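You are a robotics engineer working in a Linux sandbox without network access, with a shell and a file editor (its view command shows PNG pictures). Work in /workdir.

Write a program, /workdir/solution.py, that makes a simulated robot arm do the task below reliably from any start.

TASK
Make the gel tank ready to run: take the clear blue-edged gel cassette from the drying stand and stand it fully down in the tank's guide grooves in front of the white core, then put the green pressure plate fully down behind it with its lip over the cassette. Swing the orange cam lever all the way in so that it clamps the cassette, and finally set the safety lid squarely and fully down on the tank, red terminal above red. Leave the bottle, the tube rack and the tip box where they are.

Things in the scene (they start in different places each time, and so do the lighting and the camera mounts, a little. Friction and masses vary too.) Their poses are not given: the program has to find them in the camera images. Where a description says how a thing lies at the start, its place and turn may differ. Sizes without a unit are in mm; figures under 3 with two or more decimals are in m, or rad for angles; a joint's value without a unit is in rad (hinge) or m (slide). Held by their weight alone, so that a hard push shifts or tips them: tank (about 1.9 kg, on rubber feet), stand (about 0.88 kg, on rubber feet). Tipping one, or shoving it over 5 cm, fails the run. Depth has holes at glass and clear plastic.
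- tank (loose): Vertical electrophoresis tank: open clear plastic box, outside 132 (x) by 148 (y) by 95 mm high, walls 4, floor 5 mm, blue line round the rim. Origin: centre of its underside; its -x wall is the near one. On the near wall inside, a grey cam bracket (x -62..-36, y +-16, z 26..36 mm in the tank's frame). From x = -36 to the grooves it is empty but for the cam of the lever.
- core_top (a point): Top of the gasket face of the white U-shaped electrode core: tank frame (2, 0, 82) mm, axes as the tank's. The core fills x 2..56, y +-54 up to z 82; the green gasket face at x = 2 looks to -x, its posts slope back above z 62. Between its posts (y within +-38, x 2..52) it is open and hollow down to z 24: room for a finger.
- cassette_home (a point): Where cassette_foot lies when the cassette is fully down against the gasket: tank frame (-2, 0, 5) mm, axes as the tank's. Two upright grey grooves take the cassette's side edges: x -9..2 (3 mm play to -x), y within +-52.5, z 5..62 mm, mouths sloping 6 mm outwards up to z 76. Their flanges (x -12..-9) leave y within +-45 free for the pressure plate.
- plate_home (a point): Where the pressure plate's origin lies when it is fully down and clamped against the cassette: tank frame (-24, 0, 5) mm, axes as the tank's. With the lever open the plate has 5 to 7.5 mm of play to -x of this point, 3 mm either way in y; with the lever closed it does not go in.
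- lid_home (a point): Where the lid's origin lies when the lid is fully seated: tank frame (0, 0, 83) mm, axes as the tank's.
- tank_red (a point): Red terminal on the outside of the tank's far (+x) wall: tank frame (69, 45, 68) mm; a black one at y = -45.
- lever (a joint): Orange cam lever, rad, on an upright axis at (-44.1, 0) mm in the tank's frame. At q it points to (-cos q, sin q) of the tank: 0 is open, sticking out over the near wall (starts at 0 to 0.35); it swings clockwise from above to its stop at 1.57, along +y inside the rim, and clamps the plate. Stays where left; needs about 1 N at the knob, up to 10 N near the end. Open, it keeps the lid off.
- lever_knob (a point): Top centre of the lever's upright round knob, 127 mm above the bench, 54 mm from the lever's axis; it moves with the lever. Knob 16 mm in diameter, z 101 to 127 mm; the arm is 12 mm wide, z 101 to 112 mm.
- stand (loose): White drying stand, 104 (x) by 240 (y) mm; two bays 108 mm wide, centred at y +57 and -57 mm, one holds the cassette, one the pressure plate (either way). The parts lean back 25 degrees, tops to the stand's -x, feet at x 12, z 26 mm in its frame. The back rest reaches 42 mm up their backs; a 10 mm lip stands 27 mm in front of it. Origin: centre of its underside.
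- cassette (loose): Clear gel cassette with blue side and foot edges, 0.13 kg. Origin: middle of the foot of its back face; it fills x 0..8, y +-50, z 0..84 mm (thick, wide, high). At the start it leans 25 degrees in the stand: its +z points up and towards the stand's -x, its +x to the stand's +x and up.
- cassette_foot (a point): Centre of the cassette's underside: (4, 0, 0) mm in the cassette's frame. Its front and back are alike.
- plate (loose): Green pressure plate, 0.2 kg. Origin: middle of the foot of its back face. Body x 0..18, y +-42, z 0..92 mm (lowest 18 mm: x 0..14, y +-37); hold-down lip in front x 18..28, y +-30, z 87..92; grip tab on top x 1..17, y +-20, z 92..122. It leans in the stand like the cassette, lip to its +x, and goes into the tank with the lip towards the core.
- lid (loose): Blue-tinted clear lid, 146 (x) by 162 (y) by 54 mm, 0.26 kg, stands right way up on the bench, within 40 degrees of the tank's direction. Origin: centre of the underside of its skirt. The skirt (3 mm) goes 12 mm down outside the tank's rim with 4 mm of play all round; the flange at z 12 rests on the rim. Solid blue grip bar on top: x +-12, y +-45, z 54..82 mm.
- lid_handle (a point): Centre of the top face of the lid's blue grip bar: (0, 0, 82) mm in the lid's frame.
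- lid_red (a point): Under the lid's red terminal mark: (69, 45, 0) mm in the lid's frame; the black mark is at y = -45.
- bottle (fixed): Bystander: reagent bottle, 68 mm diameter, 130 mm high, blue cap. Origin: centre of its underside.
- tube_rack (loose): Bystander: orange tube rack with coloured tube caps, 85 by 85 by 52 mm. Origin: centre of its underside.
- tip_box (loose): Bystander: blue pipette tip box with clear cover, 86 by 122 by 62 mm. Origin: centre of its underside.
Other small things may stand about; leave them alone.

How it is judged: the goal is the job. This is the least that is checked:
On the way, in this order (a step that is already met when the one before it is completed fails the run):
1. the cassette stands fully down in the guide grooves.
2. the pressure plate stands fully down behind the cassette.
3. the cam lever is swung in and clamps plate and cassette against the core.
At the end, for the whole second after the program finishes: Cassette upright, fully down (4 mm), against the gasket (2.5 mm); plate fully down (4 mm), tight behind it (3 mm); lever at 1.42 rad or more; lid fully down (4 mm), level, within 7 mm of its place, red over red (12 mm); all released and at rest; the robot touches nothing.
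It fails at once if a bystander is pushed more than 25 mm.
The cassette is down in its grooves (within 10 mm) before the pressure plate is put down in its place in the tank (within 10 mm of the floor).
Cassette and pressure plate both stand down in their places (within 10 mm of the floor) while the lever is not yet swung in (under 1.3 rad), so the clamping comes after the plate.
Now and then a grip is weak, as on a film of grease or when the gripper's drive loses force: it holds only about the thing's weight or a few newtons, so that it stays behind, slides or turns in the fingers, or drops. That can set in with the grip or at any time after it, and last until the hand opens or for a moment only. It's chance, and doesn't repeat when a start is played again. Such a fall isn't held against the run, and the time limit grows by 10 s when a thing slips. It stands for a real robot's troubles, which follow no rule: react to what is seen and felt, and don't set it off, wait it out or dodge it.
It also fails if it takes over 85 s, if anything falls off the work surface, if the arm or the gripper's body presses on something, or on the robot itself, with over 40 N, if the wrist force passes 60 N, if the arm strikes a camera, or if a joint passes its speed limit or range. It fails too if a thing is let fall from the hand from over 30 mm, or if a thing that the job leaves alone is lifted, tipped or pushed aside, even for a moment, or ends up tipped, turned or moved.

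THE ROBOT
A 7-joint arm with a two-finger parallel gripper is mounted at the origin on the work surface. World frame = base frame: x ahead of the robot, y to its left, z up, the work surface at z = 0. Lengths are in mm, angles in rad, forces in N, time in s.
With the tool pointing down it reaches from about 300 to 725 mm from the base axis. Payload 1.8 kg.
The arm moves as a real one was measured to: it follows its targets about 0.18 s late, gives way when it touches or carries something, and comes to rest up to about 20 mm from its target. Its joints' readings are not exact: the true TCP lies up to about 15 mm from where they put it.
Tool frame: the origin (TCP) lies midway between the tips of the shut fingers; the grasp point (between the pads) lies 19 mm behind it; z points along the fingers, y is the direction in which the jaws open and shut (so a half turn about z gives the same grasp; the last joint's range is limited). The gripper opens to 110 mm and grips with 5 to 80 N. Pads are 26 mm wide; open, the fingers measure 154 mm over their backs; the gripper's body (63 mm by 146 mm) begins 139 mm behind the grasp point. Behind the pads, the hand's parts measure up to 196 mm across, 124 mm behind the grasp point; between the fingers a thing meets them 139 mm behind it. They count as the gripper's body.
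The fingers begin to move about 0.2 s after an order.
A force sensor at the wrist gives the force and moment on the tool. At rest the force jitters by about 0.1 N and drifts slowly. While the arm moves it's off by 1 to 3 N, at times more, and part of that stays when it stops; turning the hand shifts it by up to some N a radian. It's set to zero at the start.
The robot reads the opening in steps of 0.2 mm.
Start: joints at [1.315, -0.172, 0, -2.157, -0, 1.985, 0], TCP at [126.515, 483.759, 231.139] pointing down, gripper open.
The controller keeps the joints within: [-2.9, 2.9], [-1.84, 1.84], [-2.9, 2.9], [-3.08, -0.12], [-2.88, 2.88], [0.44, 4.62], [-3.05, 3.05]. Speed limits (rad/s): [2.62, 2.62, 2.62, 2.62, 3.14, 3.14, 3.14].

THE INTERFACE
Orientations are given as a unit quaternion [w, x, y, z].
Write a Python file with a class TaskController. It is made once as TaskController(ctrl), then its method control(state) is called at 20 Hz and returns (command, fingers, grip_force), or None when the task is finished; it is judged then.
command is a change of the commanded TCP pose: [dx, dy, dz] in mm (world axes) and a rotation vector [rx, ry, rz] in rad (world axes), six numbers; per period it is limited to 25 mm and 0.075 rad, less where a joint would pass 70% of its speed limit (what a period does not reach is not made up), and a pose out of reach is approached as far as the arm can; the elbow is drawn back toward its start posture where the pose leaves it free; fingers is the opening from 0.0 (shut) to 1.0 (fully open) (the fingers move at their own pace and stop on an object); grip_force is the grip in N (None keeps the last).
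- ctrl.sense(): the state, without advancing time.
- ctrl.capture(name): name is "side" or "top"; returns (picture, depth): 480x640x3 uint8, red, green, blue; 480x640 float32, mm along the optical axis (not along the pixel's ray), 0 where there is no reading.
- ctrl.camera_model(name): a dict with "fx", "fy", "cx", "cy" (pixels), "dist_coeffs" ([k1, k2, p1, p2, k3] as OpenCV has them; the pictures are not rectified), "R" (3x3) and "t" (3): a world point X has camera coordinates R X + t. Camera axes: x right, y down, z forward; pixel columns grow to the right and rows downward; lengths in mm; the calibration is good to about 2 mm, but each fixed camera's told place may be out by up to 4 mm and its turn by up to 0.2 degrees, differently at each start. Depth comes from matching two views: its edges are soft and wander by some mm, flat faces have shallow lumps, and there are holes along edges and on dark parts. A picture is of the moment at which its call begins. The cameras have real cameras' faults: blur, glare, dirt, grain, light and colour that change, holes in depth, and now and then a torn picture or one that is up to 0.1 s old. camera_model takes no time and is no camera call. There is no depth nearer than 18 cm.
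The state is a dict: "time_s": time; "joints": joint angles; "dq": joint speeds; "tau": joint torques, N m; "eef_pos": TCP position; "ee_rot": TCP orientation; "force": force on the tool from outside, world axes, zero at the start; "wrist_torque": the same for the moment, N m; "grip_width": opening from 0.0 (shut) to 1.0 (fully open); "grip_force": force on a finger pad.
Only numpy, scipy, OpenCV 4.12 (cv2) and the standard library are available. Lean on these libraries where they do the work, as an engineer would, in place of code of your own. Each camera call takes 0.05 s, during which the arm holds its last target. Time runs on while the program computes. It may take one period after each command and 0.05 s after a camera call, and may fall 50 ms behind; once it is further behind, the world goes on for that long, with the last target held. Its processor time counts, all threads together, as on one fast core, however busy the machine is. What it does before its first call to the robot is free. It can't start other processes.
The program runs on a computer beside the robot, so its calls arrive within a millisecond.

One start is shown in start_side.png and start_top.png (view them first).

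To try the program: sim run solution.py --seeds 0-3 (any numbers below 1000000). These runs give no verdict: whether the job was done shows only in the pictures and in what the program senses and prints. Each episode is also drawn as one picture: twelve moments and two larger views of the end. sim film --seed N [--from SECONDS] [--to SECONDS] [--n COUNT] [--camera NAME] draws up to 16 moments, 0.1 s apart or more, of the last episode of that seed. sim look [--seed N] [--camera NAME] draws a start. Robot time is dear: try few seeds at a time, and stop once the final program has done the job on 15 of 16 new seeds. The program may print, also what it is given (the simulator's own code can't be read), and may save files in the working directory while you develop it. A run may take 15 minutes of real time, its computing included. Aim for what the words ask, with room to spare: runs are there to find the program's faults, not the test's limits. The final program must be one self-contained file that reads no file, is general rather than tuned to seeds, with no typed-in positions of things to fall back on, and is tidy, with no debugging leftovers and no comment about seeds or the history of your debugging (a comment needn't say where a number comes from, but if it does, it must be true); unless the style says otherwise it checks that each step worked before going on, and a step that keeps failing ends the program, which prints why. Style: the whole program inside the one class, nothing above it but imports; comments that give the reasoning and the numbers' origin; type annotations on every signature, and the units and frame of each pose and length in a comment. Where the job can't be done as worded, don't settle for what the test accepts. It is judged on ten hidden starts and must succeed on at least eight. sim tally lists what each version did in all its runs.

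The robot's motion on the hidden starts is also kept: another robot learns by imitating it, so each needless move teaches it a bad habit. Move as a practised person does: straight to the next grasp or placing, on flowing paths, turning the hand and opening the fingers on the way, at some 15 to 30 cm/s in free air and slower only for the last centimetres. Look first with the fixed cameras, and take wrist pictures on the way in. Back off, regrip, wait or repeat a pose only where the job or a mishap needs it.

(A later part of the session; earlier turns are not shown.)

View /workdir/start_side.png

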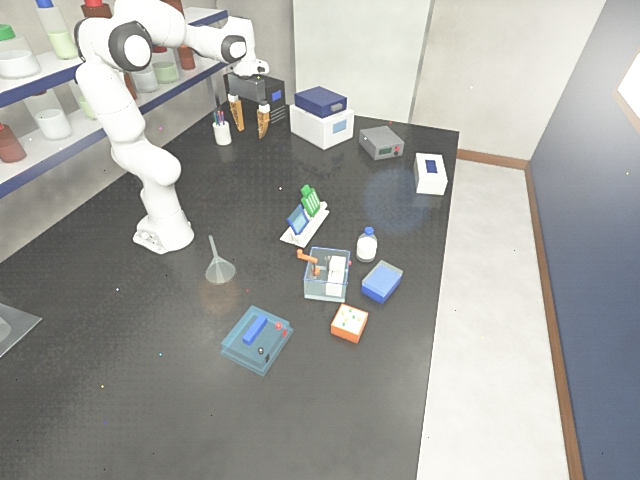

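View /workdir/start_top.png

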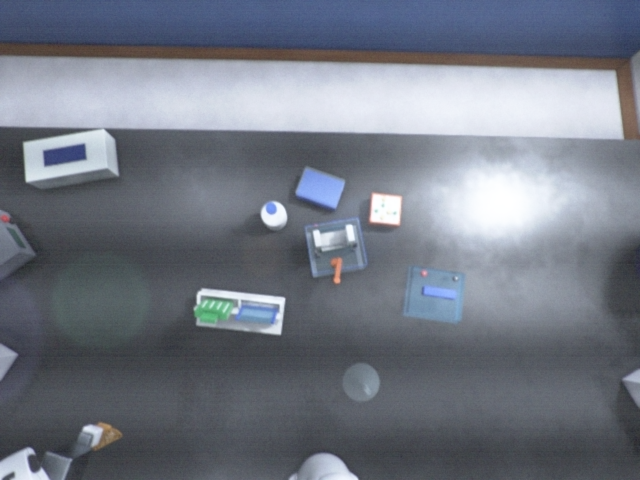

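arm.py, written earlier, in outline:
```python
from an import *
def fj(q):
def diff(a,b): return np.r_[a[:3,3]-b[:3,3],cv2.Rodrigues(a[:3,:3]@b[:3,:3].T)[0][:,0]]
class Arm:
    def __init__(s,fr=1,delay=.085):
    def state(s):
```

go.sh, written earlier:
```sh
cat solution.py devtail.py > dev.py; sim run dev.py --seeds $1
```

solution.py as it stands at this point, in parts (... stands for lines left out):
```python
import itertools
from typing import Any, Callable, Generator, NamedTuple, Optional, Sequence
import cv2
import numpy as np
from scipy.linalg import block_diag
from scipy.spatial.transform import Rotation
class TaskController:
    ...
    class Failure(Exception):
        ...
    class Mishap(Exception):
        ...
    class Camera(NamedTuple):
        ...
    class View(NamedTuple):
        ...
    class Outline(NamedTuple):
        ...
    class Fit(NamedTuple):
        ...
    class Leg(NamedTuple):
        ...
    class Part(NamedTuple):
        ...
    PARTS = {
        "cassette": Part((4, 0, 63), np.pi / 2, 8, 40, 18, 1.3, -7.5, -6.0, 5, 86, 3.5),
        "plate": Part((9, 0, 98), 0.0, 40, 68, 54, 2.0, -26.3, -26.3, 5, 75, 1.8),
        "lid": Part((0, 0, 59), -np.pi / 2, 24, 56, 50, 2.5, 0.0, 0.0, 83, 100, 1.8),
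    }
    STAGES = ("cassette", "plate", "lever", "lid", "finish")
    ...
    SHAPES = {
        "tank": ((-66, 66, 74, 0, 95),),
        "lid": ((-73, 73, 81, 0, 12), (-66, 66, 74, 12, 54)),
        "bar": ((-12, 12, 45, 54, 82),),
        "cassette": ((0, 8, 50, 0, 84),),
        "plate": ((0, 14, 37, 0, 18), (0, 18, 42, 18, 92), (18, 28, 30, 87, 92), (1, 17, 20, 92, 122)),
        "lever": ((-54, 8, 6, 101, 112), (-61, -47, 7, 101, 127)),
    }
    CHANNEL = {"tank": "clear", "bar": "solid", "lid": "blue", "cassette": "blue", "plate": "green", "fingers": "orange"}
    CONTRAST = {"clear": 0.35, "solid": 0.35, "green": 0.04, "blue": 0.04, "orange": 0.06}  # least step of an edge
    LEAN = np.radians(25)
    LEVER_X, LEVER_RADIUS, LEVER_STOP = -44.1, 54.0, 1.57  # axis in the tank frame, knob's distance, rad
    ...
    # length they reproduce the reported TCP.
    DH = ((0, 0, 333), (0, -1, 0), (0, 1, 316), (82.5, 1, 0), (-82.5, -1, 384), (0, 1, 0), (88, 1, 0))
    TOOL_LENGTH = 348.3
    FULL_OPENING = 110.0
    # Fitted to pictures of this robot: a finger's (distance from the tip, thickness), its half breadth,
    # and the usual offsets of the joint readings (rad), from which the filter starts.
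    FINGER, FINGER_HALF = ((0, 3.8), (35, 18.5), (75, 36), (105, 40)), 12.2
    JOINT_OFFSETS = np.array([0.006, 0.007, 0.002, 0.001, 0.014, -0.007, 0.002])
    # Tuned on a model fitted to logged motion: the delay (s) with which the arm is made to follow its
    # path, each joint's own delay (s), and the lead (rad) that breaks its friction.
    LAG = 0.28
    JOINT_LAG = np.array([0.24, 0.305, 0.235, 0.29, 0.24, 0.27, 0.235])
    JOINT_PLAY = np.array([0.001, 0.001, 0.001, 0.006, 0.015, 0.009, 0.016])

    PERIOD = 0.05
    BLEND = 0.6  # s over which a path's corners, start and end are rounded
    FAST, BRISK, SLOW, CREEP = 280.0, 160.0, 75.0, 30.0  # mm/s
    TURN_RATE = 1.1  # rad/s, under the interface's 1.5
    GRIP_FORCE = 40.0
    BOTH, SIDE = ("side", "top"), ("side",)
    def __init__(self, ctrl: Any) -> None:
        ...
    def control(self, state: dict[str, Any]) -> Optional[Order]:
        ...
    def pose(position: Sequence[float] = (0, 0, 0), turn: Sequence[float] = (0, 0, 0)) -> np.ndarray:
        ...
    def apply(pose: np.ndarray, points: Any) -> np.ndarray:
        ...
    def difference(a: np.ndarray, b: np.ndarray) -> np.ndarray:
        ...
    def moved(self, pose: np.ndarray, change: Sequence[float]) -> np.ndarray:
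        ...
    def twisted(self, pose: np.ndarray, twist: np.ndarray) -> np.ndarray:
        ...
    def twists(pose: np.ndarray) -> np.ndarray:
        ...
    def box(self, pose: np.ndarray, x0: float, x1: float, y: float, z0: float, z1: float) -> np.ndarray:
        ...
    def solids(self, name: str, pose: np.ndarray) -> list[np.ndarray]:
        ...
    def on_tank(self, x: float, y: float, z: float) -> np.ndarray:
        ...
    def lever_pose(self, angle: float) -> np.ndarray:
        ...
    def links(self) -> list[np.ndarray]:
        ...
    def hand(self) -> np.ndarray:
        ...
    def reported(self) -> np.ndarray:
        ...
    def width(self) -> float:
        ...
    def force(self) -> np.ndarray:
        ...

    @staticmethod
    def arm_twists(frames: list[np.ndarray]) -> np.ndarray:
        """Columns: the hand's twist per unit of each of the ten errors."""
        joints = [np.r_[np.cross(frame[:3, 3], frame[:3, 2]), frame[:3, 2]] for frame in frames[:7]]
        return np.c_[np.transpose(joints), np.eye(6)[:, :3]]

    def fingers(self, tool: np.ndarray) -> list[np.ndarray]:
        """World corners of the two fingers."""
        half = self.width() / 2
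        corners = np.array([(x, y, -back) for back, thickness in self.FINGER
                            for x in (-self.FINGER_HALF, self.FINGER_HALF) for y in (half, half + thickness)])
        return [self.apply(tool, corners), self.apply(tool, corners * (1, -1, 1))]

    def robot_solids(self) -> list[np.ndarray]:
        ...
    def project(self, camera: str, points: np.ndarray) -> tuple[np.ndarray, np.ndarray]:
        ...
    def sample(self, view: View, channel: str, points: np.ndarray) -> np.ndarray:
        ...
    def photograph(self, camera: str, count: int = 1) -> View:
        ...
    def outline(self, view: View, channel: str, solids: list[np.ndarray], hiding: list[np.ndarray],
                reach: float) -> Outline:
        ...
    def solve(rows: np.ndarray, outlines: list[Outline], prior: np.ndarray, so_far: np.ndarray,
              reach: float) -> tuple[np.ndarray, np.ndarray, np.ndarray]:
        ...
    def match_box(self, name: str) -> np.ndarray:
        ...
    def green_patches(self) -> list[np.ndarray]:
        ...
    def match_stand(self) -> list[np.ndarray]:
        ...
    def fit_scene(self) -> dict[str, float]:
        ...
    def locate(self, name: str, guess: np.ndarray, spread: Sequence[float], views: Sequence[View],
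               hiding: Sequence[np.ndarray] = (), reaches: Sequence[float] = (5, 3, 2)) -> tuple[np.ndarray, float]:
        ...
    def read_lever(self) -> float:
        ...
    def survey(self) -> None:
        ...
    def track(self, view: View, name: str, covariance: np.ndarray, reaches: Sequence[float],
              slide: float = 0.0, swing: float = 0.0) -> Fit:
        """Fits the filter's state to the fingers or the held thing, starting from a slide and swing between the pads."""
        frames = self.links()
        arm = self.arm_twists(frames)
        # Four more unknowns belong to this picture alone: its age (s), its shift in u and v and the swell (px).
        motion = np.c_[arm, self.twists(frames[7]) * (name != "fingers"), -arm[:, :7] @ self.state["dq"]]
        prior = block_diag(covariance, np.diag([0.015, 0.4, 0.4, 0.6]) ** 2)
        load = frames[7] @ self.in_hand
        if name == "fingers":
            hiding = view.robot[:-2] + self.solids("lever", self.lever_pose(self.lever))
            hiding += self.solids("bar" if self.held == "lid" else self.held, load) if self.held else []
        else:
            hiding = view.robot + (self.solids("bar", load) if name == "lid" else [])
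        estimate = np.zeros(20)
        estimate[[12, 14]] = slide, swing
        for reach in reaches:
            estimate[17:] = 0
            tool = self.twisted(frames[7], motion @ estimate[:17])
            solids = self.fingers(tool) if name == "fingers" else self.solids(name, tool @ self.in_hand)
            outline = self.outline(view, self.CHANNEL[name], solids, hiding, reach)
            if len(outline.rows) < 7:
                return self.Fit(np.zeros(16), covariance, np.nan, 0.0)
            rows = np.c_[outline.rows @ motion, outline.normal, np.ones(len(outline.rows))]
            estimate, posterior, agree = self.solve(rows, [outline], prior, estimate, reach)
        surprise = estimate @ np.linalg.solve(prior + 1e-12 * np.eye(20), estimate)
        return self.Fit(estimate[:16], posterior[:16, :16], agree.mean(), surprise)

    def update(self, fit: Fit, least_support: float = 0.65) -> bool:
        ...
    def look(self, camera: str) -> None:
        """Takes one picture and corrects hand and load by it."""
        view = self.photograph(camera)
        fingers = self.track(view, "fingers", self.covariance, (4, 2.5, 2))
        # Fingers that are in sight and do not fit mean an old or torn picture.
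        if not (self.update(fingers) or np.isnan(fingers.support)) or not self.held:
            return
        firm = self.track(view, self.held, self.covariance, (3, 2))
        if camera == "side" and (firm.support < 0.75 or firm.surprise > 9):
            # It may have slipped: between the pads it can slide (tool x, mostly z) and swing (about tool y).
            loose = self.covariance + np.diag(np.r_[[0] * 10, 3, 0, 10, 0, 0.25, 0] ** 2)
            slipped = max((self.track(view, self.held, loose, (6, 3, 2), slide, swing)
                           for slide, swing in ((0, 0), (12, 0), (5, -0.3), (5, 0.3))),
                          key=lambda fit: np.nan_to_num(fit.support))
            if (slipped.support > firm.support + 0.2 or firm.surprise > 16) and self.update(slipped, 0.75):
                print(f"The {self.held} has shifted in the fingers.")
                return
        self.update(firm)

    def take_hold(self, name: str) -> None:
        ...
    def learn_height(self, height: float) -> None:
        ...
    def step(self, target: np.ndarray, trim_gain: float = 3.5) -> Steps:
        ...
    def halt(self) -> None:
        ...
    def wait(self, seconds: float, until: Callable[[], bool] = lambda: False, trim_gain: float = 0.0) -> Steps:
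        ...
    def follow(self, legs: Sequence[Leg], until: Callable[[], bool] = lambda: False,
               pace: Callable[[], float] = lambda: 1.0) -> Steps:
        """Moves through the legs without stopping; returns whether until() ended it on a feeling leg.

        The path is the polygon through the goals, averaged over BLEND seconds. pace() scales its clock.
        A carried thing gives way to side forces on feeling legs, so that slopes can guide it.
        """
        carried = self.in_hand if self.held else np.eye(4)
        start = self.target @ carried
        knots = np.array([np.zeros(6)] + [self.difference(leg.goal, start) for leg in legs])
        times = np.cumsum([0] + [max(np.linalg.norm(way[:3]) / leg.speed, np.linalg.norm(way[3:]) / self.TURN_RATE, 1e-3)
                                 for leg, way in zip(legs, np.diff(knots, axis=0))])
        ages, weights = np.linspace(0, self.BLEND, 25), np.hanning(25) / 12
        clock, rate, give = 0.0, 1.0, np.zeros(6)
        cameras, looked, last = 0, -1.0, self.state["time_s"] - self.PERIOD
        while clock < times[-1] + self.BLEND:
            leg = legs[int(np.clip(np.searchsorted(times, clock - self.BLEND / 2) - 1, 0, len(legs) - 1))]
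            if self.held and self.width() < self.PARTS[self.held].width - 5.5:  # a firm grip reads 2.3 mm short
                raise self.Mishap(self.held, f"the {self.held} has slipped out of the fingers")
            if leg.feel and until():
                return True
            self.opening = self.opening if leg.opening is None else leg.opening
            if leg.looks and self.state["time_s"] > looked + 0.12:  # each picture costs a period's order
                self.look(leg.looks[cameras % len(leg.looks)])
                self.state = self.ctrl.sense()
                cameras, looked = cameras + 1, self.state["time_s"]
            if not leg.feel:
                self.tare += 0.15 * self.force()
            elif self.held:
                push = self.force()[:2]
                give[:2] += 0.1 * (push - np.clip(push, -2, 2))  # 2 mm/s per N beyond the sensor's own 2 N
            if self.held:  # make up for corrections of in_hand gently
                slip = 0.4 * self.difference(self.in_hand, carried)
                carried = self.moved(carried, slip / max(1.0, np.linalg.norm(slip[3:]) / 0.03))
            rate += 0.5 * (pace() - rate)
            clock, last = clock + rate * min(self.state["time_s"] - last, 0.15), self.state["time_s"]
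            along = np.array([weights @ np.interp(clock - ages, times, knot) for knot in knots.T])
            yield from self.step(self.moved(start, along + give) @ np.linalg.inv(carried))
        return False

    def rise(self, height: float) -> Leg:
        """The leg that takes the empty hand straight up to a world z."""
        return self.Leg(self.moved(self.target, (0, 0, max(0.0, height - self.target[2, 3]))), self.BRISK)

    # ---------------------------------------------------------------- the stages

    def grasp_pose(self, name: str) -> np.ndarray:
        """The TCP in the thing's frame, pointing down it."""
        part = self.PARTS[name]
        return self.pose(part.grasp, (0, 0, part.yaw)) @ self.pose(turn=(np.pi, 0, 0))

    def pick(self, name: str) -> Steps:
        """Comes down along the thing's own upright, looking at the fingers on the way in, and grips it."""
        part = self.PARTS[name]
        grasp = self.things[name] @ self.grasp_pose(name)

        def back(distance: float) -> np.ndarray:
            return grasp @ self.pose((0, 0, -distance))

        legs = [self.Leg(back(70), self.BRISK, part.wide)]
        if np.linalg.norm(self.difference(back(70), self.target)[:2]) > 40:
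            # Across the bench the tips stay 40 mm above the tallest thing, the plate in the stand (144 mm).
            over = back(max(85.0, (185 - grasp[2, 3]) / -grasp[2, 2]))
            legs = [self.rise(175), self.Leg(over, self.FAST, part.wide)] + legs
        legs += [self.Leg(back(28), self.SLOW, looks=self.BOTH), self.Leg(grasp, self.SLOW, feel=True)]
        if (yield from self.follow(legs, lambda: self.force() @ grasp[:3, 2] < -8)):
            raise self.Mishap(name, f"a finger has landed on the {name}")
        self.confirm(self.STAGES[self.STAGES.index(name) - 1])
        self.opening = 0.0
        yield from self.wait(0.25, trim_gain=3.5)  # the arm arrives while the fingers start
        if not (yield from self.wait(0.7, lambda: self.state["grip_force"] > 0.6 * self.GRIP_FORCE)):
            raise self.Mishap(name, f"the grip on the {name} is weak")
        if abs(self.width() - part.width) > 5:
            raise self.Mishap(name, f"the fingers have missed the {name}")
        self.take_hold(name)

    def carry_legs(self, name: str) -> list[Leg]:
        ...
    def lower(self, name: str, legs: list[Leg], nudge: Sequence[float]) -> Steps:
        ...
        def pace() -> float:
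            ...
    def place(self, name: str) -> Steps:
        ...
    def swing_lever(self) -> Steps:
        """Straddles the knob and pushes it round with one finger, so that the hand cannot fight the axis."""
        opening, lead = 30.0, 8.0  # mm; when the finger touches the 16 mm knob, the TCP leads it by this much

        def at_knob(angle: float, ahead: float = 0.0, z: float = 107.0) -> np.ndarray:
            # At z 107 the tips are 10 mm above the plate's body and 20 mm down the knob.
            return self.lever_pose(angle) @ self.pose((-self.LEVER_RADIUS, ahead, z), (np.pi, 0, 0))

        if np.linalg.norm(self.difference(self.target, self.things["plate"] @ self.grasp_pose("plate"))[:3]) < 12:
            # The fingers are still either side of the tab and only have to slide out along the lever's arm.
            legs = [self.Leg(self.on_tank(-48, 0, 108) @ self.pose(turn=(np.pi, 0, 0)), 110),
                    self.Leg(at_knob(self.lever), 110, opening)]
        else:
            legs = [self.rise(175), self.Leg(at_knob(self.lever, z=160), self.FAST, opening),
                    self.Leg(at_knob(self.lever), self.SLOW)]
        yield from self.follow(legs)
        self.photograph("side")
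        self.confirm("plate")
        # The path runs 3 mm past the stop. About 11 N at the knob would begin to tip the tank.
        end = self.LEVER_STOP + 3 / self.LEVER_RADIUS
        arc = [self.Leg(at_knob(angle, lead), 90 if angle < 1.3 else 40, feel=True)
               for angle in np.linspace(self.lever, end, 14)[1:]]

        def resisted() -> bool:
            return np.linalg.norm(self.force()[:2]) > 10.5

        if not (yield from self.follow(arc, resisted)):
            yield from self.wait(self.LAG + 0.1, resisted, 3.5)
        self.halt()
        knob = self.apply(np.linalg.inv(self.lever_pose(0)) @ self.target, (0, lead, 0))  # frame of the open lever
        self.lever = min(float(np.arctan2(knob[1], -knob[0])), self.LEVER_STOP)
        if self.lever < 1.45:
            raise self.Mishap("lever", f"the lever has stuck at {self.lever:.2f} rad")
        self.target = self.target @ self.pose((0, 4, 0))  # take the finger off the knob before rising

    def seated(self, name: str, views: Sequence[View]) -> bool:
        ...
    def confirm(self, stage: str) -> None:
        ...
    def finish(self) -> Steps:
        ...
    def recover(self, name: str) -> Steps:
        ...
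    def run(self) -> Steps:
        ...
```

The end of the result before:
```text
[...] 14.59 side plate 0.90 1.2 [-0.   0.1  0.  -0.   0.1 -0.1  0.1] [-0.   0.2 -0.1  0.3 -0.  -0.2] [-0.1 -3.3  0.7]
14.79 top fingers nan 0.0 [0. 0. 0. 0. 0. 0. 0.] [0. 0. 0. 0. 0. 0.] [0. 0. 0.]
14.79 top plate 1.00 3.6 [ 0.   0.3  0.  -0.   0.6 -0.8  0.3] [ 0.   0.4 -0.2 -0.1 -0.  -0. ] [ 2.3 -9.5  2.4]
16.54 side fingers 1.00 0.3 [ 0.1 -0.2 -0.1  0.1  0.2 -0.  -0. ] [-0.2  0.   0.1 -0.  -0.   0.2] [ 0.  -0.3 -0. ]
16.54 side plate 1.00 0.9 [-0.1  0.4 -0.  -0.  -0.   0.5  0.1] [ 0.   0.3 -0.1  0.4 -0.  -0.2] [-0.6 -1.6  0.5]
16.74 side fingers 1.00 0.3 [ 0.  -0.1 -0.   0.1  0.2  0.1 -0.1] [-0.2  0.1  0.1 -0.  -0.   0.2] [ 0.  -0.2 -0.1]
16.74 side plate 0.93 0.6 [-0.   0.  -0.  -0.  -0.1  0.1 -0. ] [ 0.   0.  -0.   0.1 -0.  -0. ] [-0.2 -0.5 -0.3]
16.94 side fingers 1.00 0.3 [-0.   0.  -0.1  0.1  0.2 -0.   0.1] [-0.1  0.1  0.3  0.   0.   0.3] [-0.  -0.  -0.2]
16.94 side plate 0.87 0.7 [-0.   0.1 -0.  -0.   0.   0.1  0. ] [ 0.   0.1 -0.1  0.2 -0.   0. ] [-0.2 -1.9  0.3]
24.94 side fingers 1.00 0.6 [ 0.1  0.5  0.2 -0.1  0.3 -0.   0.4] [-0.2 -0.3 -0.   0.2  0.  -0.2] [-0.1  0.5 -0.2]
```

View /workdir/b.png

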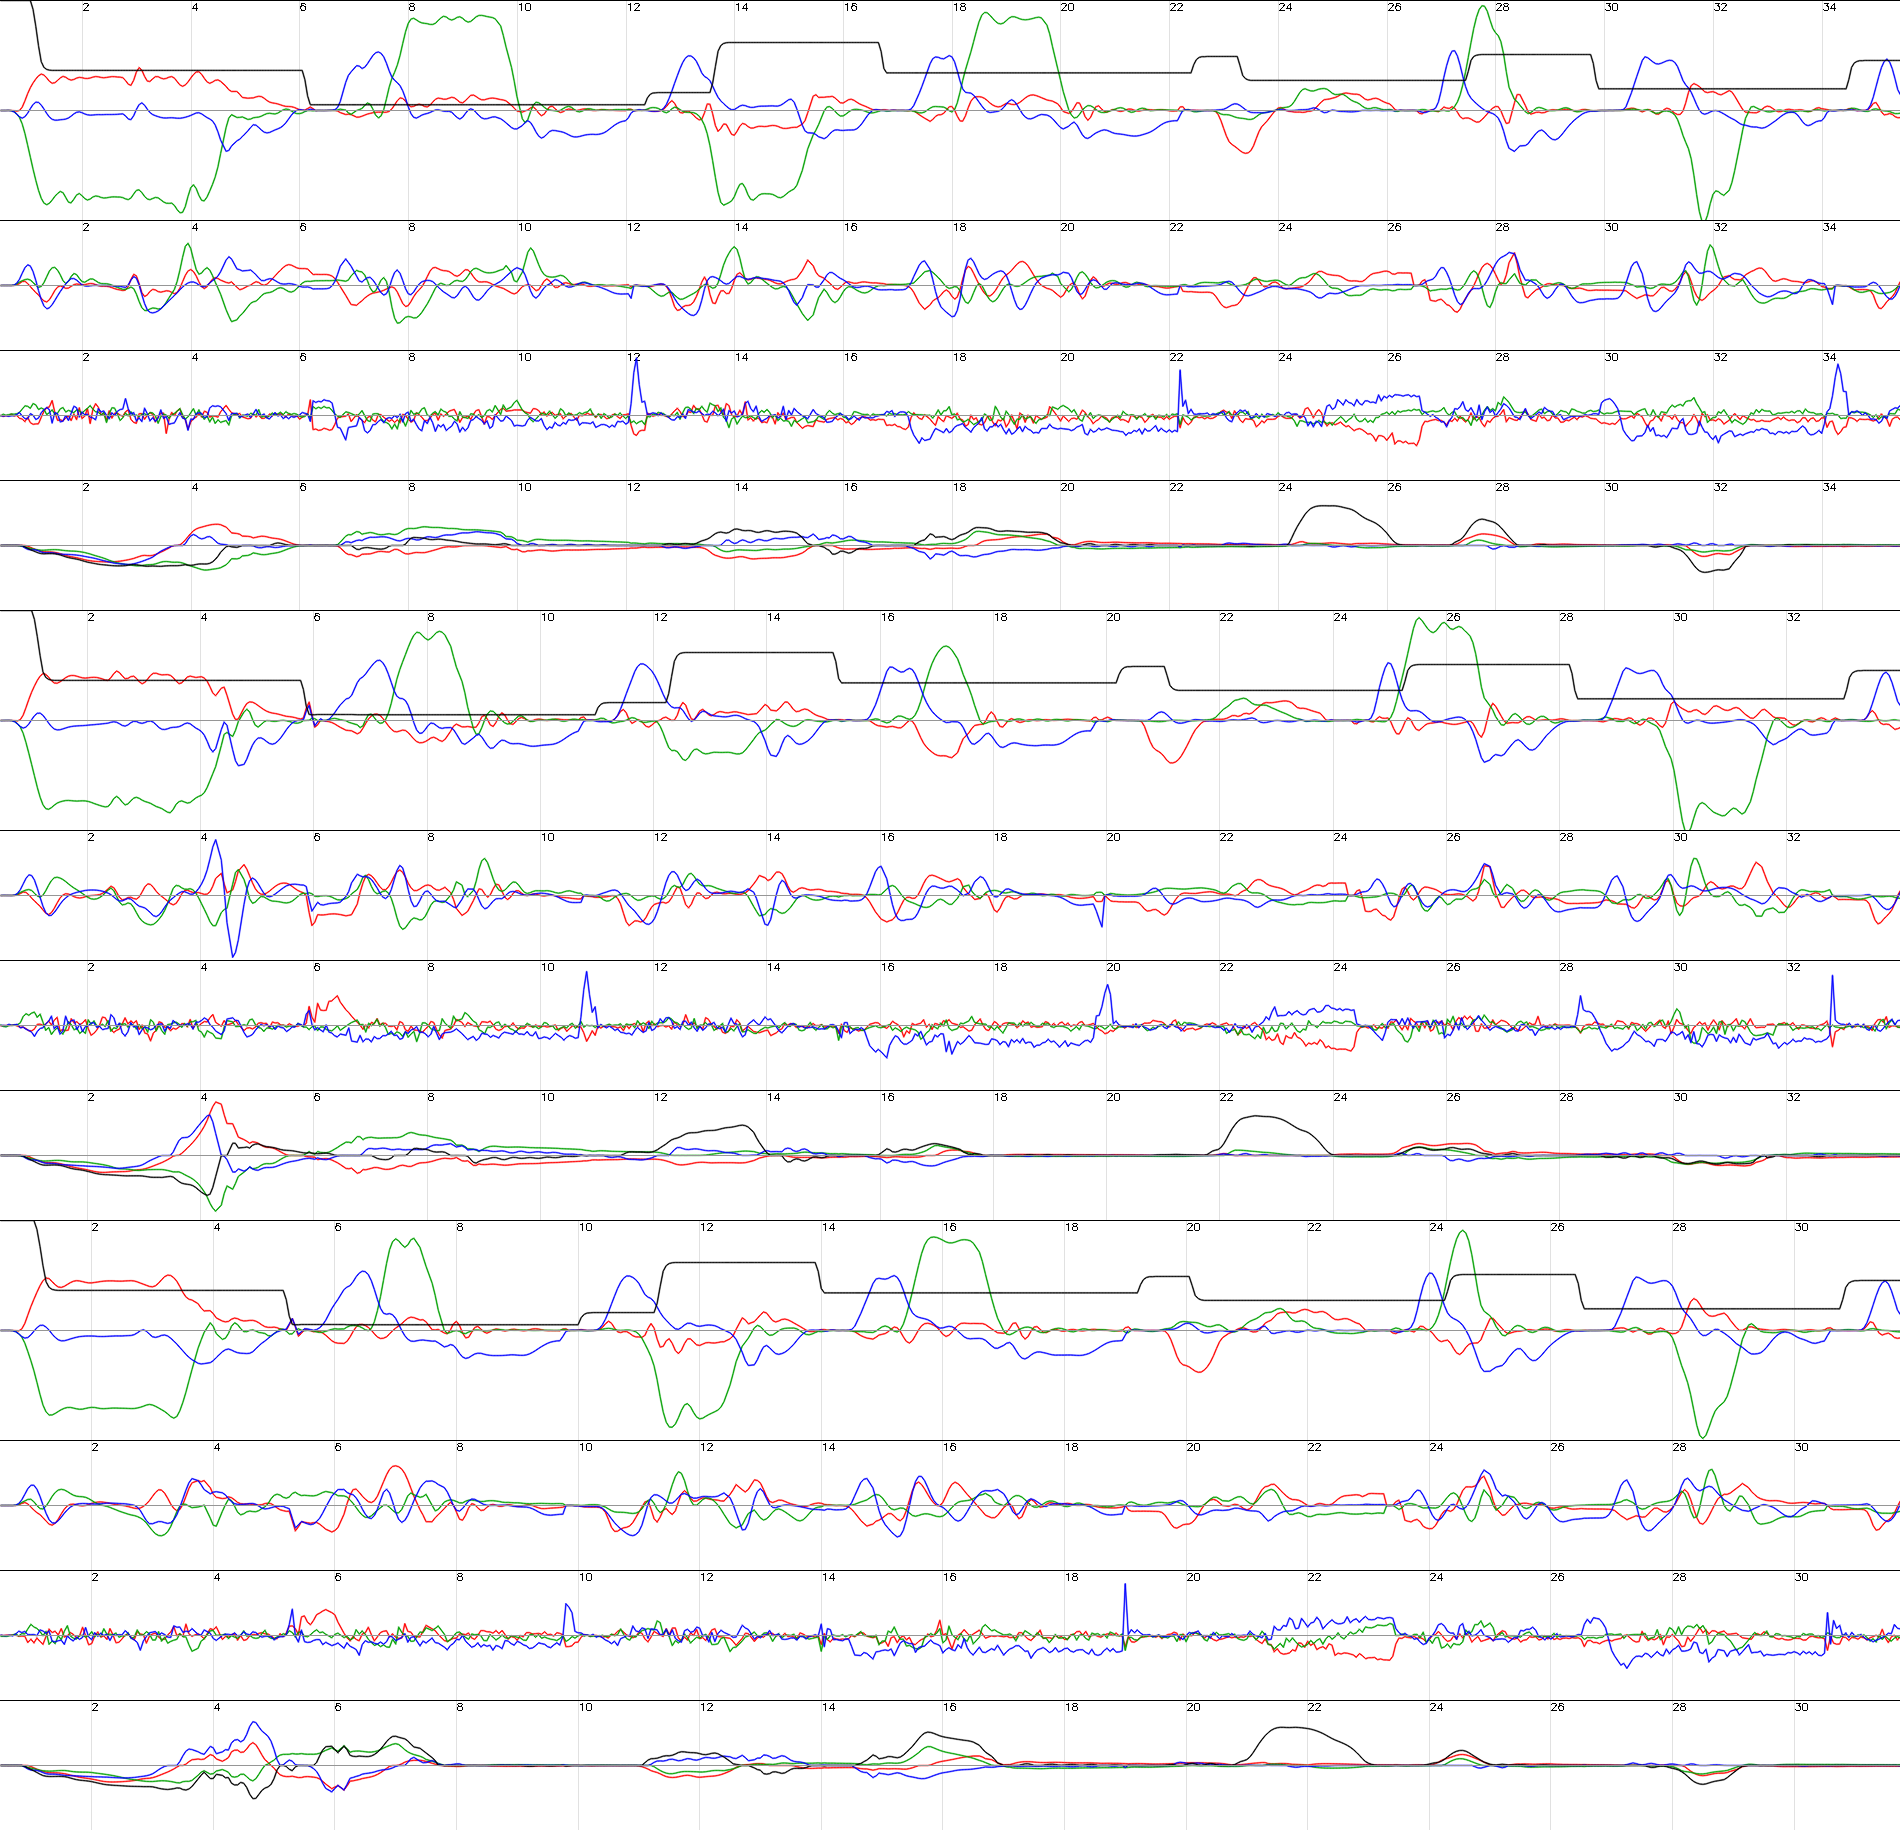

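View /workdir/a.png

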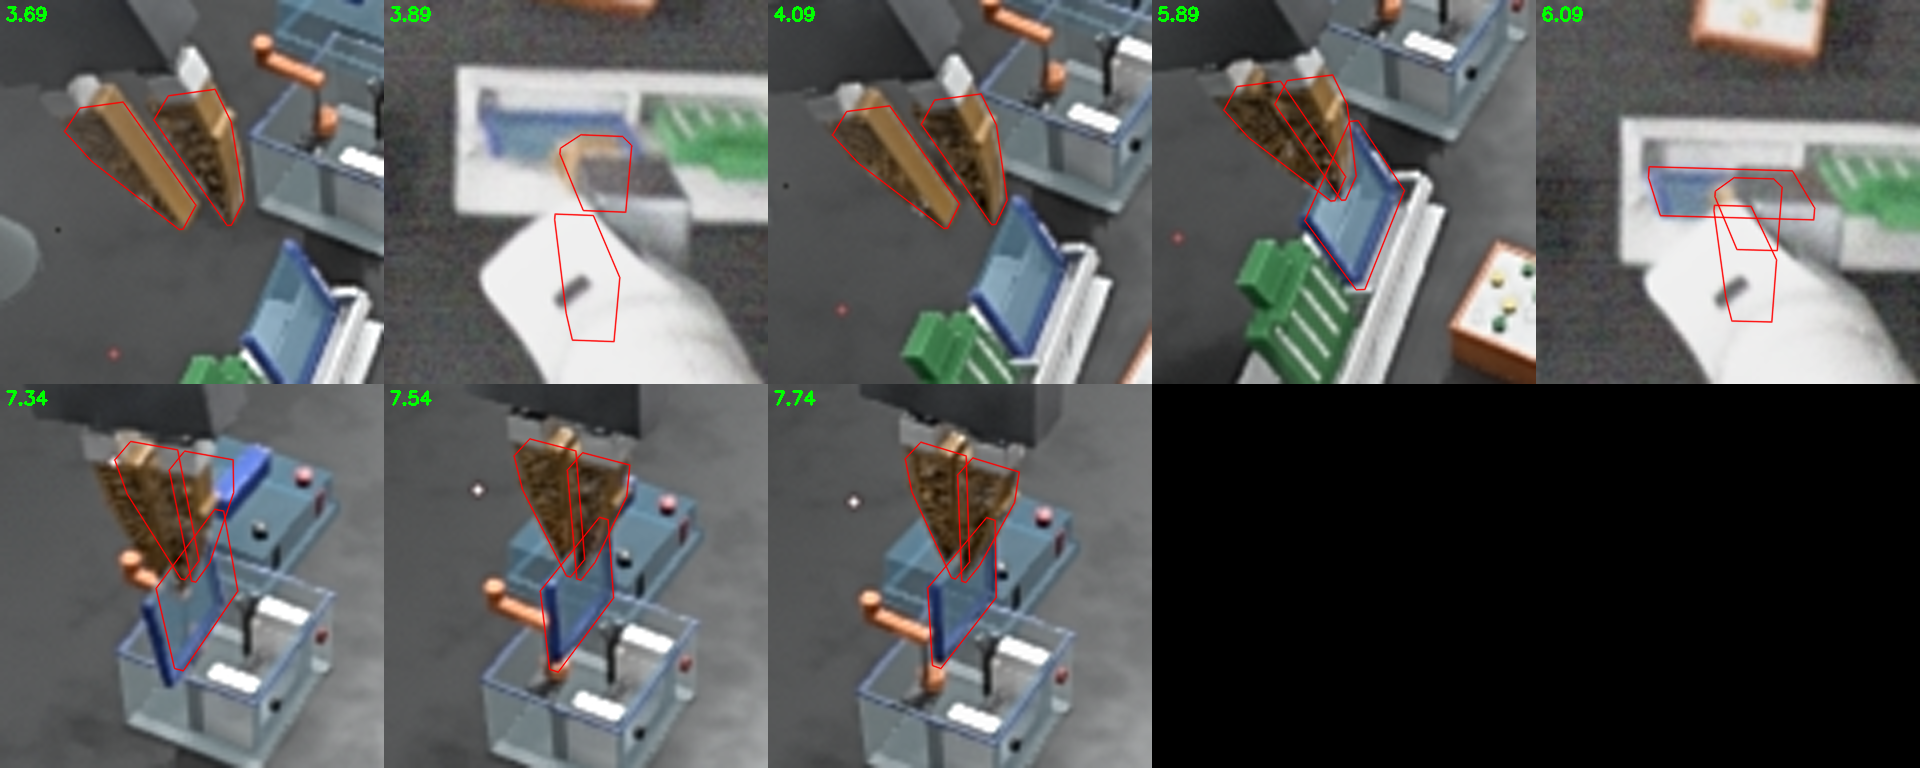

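```bash
cd /workdir; cat > t8.py <<'E'
import arm,fitarm,itertools
from arm import *
from multiprocessing import Pool
P1=np.load('p.npy')
class T2(TC):
    def look(s,c): s.a.go()
def trial(args):
    (x,y,yaw),mode=args
    delay,load,pl=fitarm.setp(P1); a=Arm(1,delay); a.load=load; t=T2(None); t.a=a; t.errors[:]=0
    class C:
        def sense(s): return dict(a.state(),grip_width=.4)
    t.ctrl=C(); t.state=t.ctrl.sense(); t.commanded=t.reported(); t.halt()
    cas=t.pose((x,y,0),(0,0,np.radians(yaw)))@t.pose((12,0,26),(0,-t.LEAN,0)); g=cas@t.grasp_pose('cassette'); back=lambda d:g@t.pose((0,0,-d)); over=back(112); legs=[]
    bulge,pw=mode
    if bulge is not None:
        A,B=t.target,over; ch=t.difference(B,A); r=[np.hypot(*P[:2,3]) for P in(A,B)]; az=[np.arctan2(P[1,3],P[0,3]) for P in(A,B)]
        for u in np.arange(1,8)/8:
            rr=r[0]+u*(r[1]-r[0])+bulge*4*u*(1-u)*abs(az[1]-az[0])/1.8; aa=az[0]+u*(az[1]-az[0])
            up=t.pose(turn=(0,0,np.radians(yaw)+np.pi/2))@t.pose(turn=(np.pi,0,0)); P=t.moved(A,np.r_[ch[:3]*u,t.difference(up,A)[3:]*u]); P=t.moved(P,np.r_[0,0,0,t.difference(B,up)[3:]*u**pw]); P[:2,3]=rr*np.cos(aa),rr*np.sin(aa); legs.append(t.Leg(P,280))
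    legs+=[t.Leg(over,280),t.Leg(back(70),160),t.Leg(back(28),75,looks=t.BOTH),t.Leg(g,75)]; Q=[];V=[]
    for c in t.follow(legs): a.go(c[0]); t.state=t.ctrl.sense(); Q.append(a.q); V.append(a.v)
    Q=np.array(Q); return np.r_[abs(Q[:,2]).max(),Q[:,1].min(),Q[:,3].min(),abs(np.array(V)).max(),a.t]
cases=list(itertools.product((500,600),(-430,-300,-180,330),(-15,15)))
with Pool(4) as P:
  for mode in((None,1),(0,1),(0,3),(60,1),(60,3)):
    R=np.array(P.map(trial,[(c,mode) for c in cases])); np.set_printoptions(precision=1); print(mode);print(R.T)
E
OMP_NUM_THREADS=1 python3 t8.py
```

```text
(None, 1)
[[ 2.   1.9  1.5  1.7  0.8  1.4  0.2  0.3  2.2  2.   1.2  2.   0.8  1.9  0.2  0.3]
 [-1.3 -1.4 -1.2 -1.3 -1.1 -1.2 -0.2 -0.3 -1.  -1.1 -0.9 -1.  -0.8 -0.9 -0.2 -0.2]
 [-2.9 -2.9 -2.9 -2.9 -2.9 -2.9 -2.3 -2.6 -2.8 -2.9 -2.8 -2.8 -2.8 -2.8 -2.2 -2.4]
 [ 0.9  0.9  0.8  0.9  0.7  0.9  0.5  0.7  2.6  1.1  2.   1.   0.9  1.   0.3  0.7]
 [ 5.2  5.3  4.8  4.9  4.4  4.5  3.   3.1  5.3  5.4  4.9  5.   4.6  4.6  3.4  3.4]]
(0, 1)
[[ 1.1  0.9  1.2  1.8  0.7  1.2  0.2  0.3  0.6  0.6  0.8  0.9  0.7  1.2  0.3  0.3]
 [-0.2 -0.2 -0.5 -0.5 -0.7 -0.7 -0.2 -0.3 -0.2 -0.2 -0.2 -0.2 -0.3 -0.3 -0.2 -0.2]
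 [-2.4 -2.3 -2.6 -2.5 -2.8 -2.7 -2.3 -2.6 -2.2 -2.2 -2.4 -2.3 -2.5 -2.5 -2.2 -2.3]
 [ 1.2  1.   1.2  0.9  0.6  0.9  0.5  0.6  0.9  0.9  1.   1.1  0.7  1.3  0.4  0.6]
 [ 5.9  6.   5.3  5.4  4.7  4.8  3.1  3.1  6.   6.1  5.4  5.5  4.9  5.   3.4  3.5]]
(0, 3)
[[ 0.9  0.7  1.   1.3  0.6  1.2  0.2  0.2  0.5  0.4  0.7  0.7  0.6  0.9  0.3  0.3]
 [-0.2 -0.2 -0.5 -0.4 -0.6 -0.6 -0.2 -0.3 -0.2 -0.2 -0.2 -0.2 -0.3 -0.2 -0.2 -0.2]
 [-2.4 -2.2 -2.6 -2.4 -2.8 -2.7 -2.3 -2.6 -2.2 -2.2 -2.4 -2.2 -2.6 -2.4 -2.2 -2.3]
 [ 1.   1.   1.2  1.2  0.6  0.9  0.8  0.9  0.9  0.8  0.9  1.1  0.7  1.1  0.6  0.8]
 [ 5.9  6.   5.3  5.4  4.7  4.8  3.1  3.1  6.   6.1  5.4  5.5  4.9  5.   3.4  3.5]]
(60, 1)
[[ 0.8  0.6  1.   1.1  0.6  1.1  0.2  0.3  0.4  0.4  0.7  0.6  0.7  0.9  0.3  0.3]
 [-0.2 -0.2 -0.5 -0.3 -0.6 -0.6 -0.2 -0.3 -0.2 -0.2 -0.2 -0.2 -0.3 -0.2 -0.2 -0.2]
 [-2.4 -2.2 -2.7 -2.4 -2.8 -2.7 -2.3 -2.6 -2.2 -2.2 -2.4 -2.2 -2.6 -2.4 -2.2 -2.3]
 [ 0.8  0.8  1.2  0.8  0.6  0.8  0.5  0.6  0.8  0.7  0.9  0.9  0.7  0.9  0.4  0.6]
 [ 6.3  6.4  5.6  5.7  5.   5.1  3.1  3.2  6.3  6.5  5.7  5.8  5.1  5.2  3.5  3.5]]
(60, 3)
[[ 0.6  0.5  0.9  0.9  0.6  1.1  0.2  0.2  0.4  0.3  0.6  0.5  0.6  0.7  0.3  0.3]
 [-0.2 -0.2 -0.4 -0.3 -0.6 -0.6 -0.2 -0.3 -0.2 -0.2 -0.2 -0.2 -0.3 -0.2 -0.2 -0.2]
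 [-2.4 -2.2 -2.7 -2.4 -2.8 -2.7 -2.3 -2.6 -2.2 -2.2 -2.4 -2.2 -2.6 -2.4 -2.2 -2.3]
 [ 0.9  0.9  1.   1.   0.6  0.8  0.9  0.9  0.8  0.8  0.8  1.   0.6  1.   0.7  0.9]
 [ 6.3  6.4  5.6  5.7  5.   5.1  3.1  3.2  6.3  6.5  5.7  5.8  5.1  5.2  3.5  3.5]]
```

```bash
cd /workdir; python3 - <<'E'
s=open('solution.py').read()
s=s.replace('''    # ---------------------------------------------------------------- the stages
''','''    def cross(self, goal: np.ndarray, opening: float) -> list[Leg]:
        """Legs that take the empty hand up and over the bench to a goal.

        The way bends round the base and the hand leans late: a chord would fold the arm and swing its elbow out.
        """
        up = self.rise(175)  # 30 mm above the tallest thing, the plate in the stand
        ends = [(np.hypot(*pose[:2, 3]), np.arctan2(pose[1, 3], pose[0, 3]), pose[2, 3]) for pose in (up.goal, goal)]
        turn = self.difference(goal, up.goal)[3:]
        legs = [up]
        for share in np.linspace(0, 1, 9)[1:]:
            radius, bearing, z = np.average(ends, axis=0, weights=(1 - share, share))
            shift = (radius * np.cos(bearing), radius * np.sin(bearing), z) - up.goal[:3, 3]
            legs.append(self.Leg(self.moved(up.goal, np.r_[shift, turn * share ** np.array([2.5, 2.5, 1])]), self.FAST, opening))
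        return legs

    # ---------------------------------------------------------------- the stages
''')
s=s.replace('''            # Across the bench the tips stay 40 mm above the tallest thing, the plate in the stand (144 mm).
            over = back(max(85.0, (185 - grasp[2, 3]) / -grasp[2, 2]))
            legs = [self.rise(175), self.Leg(over, self.FAST, part.wide)] + legs
''','''            legs = self.cross(back(max(85.0, (180 - grasp[2, 3]) / -grasp[2, 2])), part.wide) + legs
''')
s=s.replace('''            legs = [self.rise(175), self.Leg(at_knob(self.lever, z=160), self.FAST, opening),
                    self.Leg(at_knob(self.lever), self.SLOW)]''','''            legs = self.cross(at_knob(self.lever, z=165), opening) + [self.Leg(at_knob(self.lever), self.SLOW)]''')
s=s.replace("if len(outline.rows) < 7:","if len(outline.rows) < 5:")
s=s.replace('''if camera == "side" and (firm.support''','''if camera == "side" and fingers.support > 0 and (firm.support''')
s=s.replace('''            if leg.looks and self.state["time_s"] > looked + 0.12:  # each picture costs a period's order
''','''            # Each picture costs a period's order, and at speed an old one would mislead.
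            if leg.looks and self.state["time_s"] > looked + 0.12 and self.speed() < 150:
''')
s=s.replace('''    def fingers(self, tool''','''    def speed(self) -> float:
        """Of the TCP, mm/s."""
        frames = self.links()
        twist = self.arm_twists(frames)[:, :7] @ self.state["dq"]
        return float(np.linalg.norm(twist[:3] + np.cross(twist[3:], frames[7][:3, 3])))

    def fingers(self, tool''')
s=s.replace("[0.006, 0.007, 0.002, 0.001, 0.014, -0.007, 0.002]","[0.006, 0.006, 0.001, 0.0, 0.018, -0.007, 0.002]")
open('solution.py','w').write(s)
E
sh go.sh 4-11 | grep -v -e drawn -e printed
```

```text
seed 4: ran (38.77 s, 0.32 s of it while the program computed)
  peaks (forces smoothed over 0.04 s; joint_speed as a share of its limit): {'wrist_N': 8.44, 'joint_speed': 0.37}
      10.4 cassette True [ 1.   0.   0.6  0.  -0.2 -0.2] [-2.1 -0.4  7.6] [-0.02  0.66 -0.04]
    SEATED cassette 0.82 [-0.82  1.98 -0.25 -0.01 -0.   -0.  ]
    Mishap: the plate has slipped out of the fingers.
    SEATED plate 0.13 [ 1.12 -1.49  0.17  0.01 -0.   -0.  ]
    SEATED cassette 0.82 [-0.94  2.37 -0.16 -0.02 -0.01 -0.  ]
    The plate has shifted in the fingers.
      24.2 plate True [ 0.2 -1.6 -3.3 -0.1 -0.1 -0.2] [-1.  -2.1  7. ] [-0.27  0.71  0.04]
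    SEATED plate 0.89 [-0.25 -0.72 -0.79  0.    0.   -0.  ]
      28.5 lever 1.57 [-4.2  1.5  4.3]
    TANK 0.82 [0.08 0.24 0.   0.   0.   0.  ]
    LEVER 1.6199803610232162
      36.0 lid True [ 0.4  0.8  0.7  0.2 -0.1  0.1] [-3.4 -0.4 12. ] [-0.23  1.29 -0.01]
    SEATED lid 0.97 [-0.13  0.73  1.13 -0.   -0.01  0.  ]
    The tank is ready to run.
    tag 501726 t=37.3 [  6.   7.   1.   0.  16. -12.  -4.] [-1.8 -0.2 -2.6]
seed 5: ran (32.87 s, 0.22 s of it while the program computed)
  peaks (forces smoothed over 0.04 s; joint_speed as a share of its limit): {'wrist_N': 10.74, 'joint_speed': 0.64}
      9.1 cassette True [ 0.6 -0.1 -0.7  0.  -0.1 -0.1] [-3.5 -0.5  6.3] [-0.59  1.13 -0.02]
    SEATED cassette 0.79 [ 0.69  1.2  -0.38 -0.01 -0.   -0.01]
    The plate has shifted in the fingers.
      17.0 plate True [1.300e+00 1.000e+00 1.062e+02 1.000e-01 6.500e+00 2.000e-01] [1.1 1.3 6.7] [ 0.25  0.13 -0.  ]
    The plate has caught 106 mm above its seat.
    The plate has shifted in the fingers.
    The plate has shifted in the fingers.
    The plate has shifted in the fingers.
      20.4 plate False [  2.3   3.3 -11.3   0.   -0.1  -0.3] [-0.8  0.3  0.4] [-0.09 -0.   -0.01]
    SEATED plate 0.23 [ 2.52 -2.   -2.5   0.02  0.03  0.  ]
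    SEATED plate 0.31 [ 2.52 -2.01 -2.5   0.02  0.04 -0.  ]
    Mishap: the pictures do not show the plate in its place.
    SEATED plate 0.35 [ 1.52  1.4  -1.38 -0.01  0.02 -0.01]
    SEATED cassette 0.33 [-0.05 -1.09 -0.86 -0.    0.   -0.03]
    SEATED cassette 0.38 [-0.28 -0.51 -0.27  0.   -0.   -0.01]
    Mishap: the pictures do not show the cassette in its place.
    SEATED cassette 0.67 [ 0.99 -1.76 -1.78  0.01  0.01 -0.01]
    SEATED cassette 0.56 [ 1.17 -1.8  -1.84  0.01  0.01 -0.01]
    Mishap: the grip on the plate is weak.
    SEATED plate 0.12 [ 0.62 -0.3  -0.55  0.    0.01  0.01]
    Stopped: the plate is lost
    tag 455181 t=31.4 [ 6.  3.  2. -3. 24. -9.  0.] [-0.7  0.5  0.2]
seed 6: ran (34.33 s, 0.28 s of it while the program computed)
  peaks (forces smoothed over 0.04 s; joint_speed as a share of its limit): {'wrist_N': 9.73, 'joint_speed': 0.57}
      9.6 cassette True [-0.4  0.3  0.1  0.1 -0.  -0.1] [-4.3  1.1  8.6] [-0.01  1.24  0.05]
    SEATED cassette 0.61 [-2.69 -1.61 -0.29  0.01  0.01 -0.02]
      18.9 plate True [ 2.5 -0.2 -0.8  0.  -0.4 -0. ] [-1.5  0.7  7.6] [0.03 0.39 0.01]
    SEATED plate 0.83 [ 0.58  0.35  0.02 -0.    0.02  0.  ]
      23.2 lever 1.56 [-6.1 -1.1  3.4]
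    TANK 0.86 [-0.61  0.29  0.    0.    0.    0.  ]
    LEVER 1.5951028311196604
      31.6 lid True [ 0.2 -0.7 -0.4 -0.2 -0.  -0.2] [-3.3 -0.  13.9] [0.23 0.84 0.03]
    SEATED lid 0.89 [ 1.09  0.7   0.76 -0.01 -0.   -0.01]
    The tank is ready to run.
    tag 471324 t=32.9 [  6.   8.   3.  -5.  18. -10.   1.] [ 1.1 -0.4  0.3]
seed 7: ran (32.27 s, 0.32 s of it while the program computed)
  peaks (forces smoothed over 0.04 s; joint_speed as a share of its limit): {'wrist_N': 8.96, 'joint_speed': 0.37}
      11.3 cassette True [ 0.8 -0.   0.2 -0.1 -0.1 -0. ] [-2.  -1.7  7.6] [-0.46  0.75  0.05]
    SEATED cassette 0.82 [ 0.    1.06  0.66 -0.01 -0.01  0.  ]
      20.9 plate True [ 2.6  0.1 52.4  0.  -0.3  0. ] [ 0.8 -0.4  7.2] [-0.01 -0.18 -0.01]
    The plate has caught 52 mm above its seat.
    The plate has shifted in the fingers.
    The plate has shifted in the fingers.
      22.0 plate True [ 2.   3.9 58.3  0.   0.4 -0. ] [-2.2 -1.8  8.1] [-0.44  0.39 -0.04]
    The plate has caught 58 mm above its seat.
    The plate has shifted in the fingers.
      25.1 plate True [ 3.3 -0.8  9.5  0.3 -0.3  0. ] [0.2 0.5 6.7] [0.09 0.06 0.01]
    The plate has caught 10 mm above its seat.
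      26.4 plate True [-1.5 -0.6  9.7  0.1 -0.1  0.3] [-0.3  0.3 11.8] [ 0.02  0.03 -0.01]
    The plate has caught 10 mm above its seat.
      27.8 plate True [ 4.4 -0.7  9.8  0.  -0.1  0. ] [-1.  -0.3  7.1] [-0.18  0.31  0.  ]
    The plate has caught 10 mm above its seat.
      29.3 plate True [ 0.7  3.8 10.   0.   0.1  0.3] [ 1.  -2.8  6. ] [-0.75 -0.15  0.01]
    The plate has caught 10 mm above its seat.
      30.8 plate True [ 0.2 -2.4 10.1  0.3 -0.2  0. ] [1.4 1.9 6.1] [-0.44 -0.14 -0.01]
    Stopped: the plate keeps catching 10 mm above its seat
    tag 292120 t=30.8 [ 9.  5.  4. -0. 18. -7.  0.] [-3.5 -0.6 -4.3]
seed 8: ran (33.35 s, 0.25 s of it while the program computed)
  peaks (forces smoothed over 0.04 s; joint_speed as a share of its limit): {'wrist_N': 8.88, 'joint_speed': 0.56}
      9.4 cassette True [-0.3 -0.3 -0.8 -0.   0.  -0.1] [-3.   1.1 12.8] [0.23 0.77 0.02]
    SEATED cassette 0.82 [-1.04 -2.08 -0.19  0.01  0.01 -0.01]
      18.6 plate True [ 0.7 -0.2 -0.1 -0.  -0.1 -0.1] [0.5 1.  7.4] [0.14 0.14 0.01]
    SEATED plate 1.0 [ 0.39 -0.32 -0.41 -0.    0.01  0.  ]
      22.8 lever 1.57 [-4.  -1.4  2.7]
    TANK 0.83 [-0.04  0.16  0.    0.    0.    0.  ]
    LEVER 1.589813645616766
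      30.7 lid True [ 0.6 -1.   0.1 -0.1 -0.1 -0. ] [-2.2 -0.2  8.4] [0.08 0.86 0.01]
    SEATED lid 0.94 [-0.8  -1.03 -0.51  0.    0.    0.01]
    The tank is ready to run.
    tag 489350 t=31.9 [ 5.  5.  0. -2. 25. -6.  1.] [-0.4 -2.7 -2.9]
seed 9: ran (44.0 s, 0.25 s of it while the program computed)
  peaks (forces smoothed over 0.04 s; joint_speed as a share of its limit): {'wrist_N': 9.16, 'joint_speed': 0.52}
      9.7 cassette True [ 0.3 -0.3 -0.6 -0.  -0.1 -0. ] [-3.5  0.8  6.2] [-0.23  1.15 -0.03]
    SEATED cassette 0.78 [ 0.6  -1.88  0.31  0.01  0.01 -0.01]
    Mishap: the plate has slipped out of the fingers.
    SEATED plate 0.03 [ 2.58  0.36 -0.6  -0.    0.02  0.01]
    SEATED cassette 0.89 [-0.16 -2.75 -0.16  0.01  0.02  0.  ]
      22.1 plate True [-0.3  0.5 81.8  0.   0.2 -0.2] [-2.4 -0.2 10.5] [-0.27  0.77  0.02]
    The plate has caught 82 mm above its seat.
      23.8 plate True [-1.8  3.8 64.5  0.   0.  -0.2] [-2.5 -0.5 11.6] [-0.13  0.86  0.05]
    The plate has caught 65 mm above its seat.
      27.8 plate True [-2.1 -2.5 64.6  0.1  0.6 -0.1] [-2.9 -1.   9.9] [-0.15  0.84  0.01]
    The plate has caught 65 mm above its seat.
      29.2 plate True [-3.1 -0.4 64.1  0.   0.2  0.1] [-2.7 -1.2  9.9] [-0.41  0.76  0.01]
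    The plate has caught 64 mm above its seat.
      33.6 plate True [ 1.8 -0.8 64.1 -0.   0.4 -0. ] [-1.8 -0.6 13. ] [-0.04  0.9   0.06]
    The plate has caught 64 mm above its seat.
      38.1 plate True [-1.7  5.  63.7 -0.2 -0.1  0.1] [-1.4 -0.4  8. ] [0.17 0.21 0.03]
    The plate has caught 64 mm above its seat.
      42.6 plate True [-2.9 -5.4 67.2  0.   0.6 -0. ] [-1.   2.4  8.1] [ 0.59  0.32 -0.04]
    Stopped: the plate keeps catching 67 mm above its seat
    tag 508160 t=42.6 [  9.   7.   4.  -4.  17. -18.   2.] [2.7 3.1 4.8]
seed 10: ran (34.08 s, 0.18 s of it while the program computed)
  peaks (forces smoothed over 0.04 s; joint_speed as a share of its limit): {'wrist_N': 9.34, 'joint_speed': 0.48}
      10.4 cassette True [ 0.2 -0.1 -0.8  0.  -0.1 -0.1] [-2.8 -1.2  8.3] [-0.2   0.94  0.06]
    SEATED cassette 0.78 [-1.36 -2.19  0.05  0.01  0.    0.  ]
      19.6 plate True [ 2.1 -0.9 -0.1 -0.2 -0.3 -0. ] [-1.1 -1.2  6.8] [ 0.03  0.3  -0.02]
    SEATED plate 0.89 [ 1.09 -0.92 -1.2   0.    0.01 -0.01]
      23.7 lever 1.57 [-4.5  2.8  1. ]
    TANK 0.96 [ 0.38 -0.27  0.    0.    0.    0.01]
    LEVER 1.5940127362858958
      31.5 lid True [ 0.4  1.   0.4  0.2 -0.1  0.1] [-2.1  0.5  8.2] [ 0.    0.8  -0.03]
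    SEATED lid 0.97 [ 0.24  1.43  1.    0.01  0.   -0.  ]
    The tank is ready to run.
    tag 780193 t=32.7 [ 6.  8.  0. -1. 21. -8. -0.] [0.6 0.9 0.6]
seed 11: ran (33.19 s, 0.24 s of it while the program computed)
  peaks (forces smoothed over 0.04 s; joint_speed as a share of its limit): {'wrist_N': 13.69, 'joint_speed': 0.52}
      9.4 cassette True [-1.7  1.5 -1.1  0.2  0.1 -0. ] [-6.5  3.1 10.8] [0.31 1.15 0.01]
    SEATED cassette 0.47 [-2.65 -2.51 -0.58  0.01 -0.01 -0.02]
      18.6 plate True [ 0.4  0.7  0.8  0.  -0.1 -0. ] [-2.6  2.9  8.4] [ 0.49  0.32 -0.  ]
    SEATED plate 0.89 [ 0.33 -1.39 -1.23  0.02 -0.01  0.  ]
      22.9 lever 1.53 [-7.4  1.4  2.5]
    TANK 0.93 [-0.78 -0.27  0.    0.    0.    0.  ]
    LEVER 1.6354230171407322
      30.5 lid True [-0.2 -0.4  0.5  0.   0.  -0. ] [-2.3 -0.4 11.7] [ 0.01  0.68 -0.  ]
    SEATED lid 0.97 [ 0.72  1.89  1.28  0.01 -0.   -0.  ]
    The tank is ready to run.
    tag 621857 t=31.8 [  8.   5.   2.  -3.  23. -11.  -3.] [-1.8 -3.5  0.1]
8 run
```

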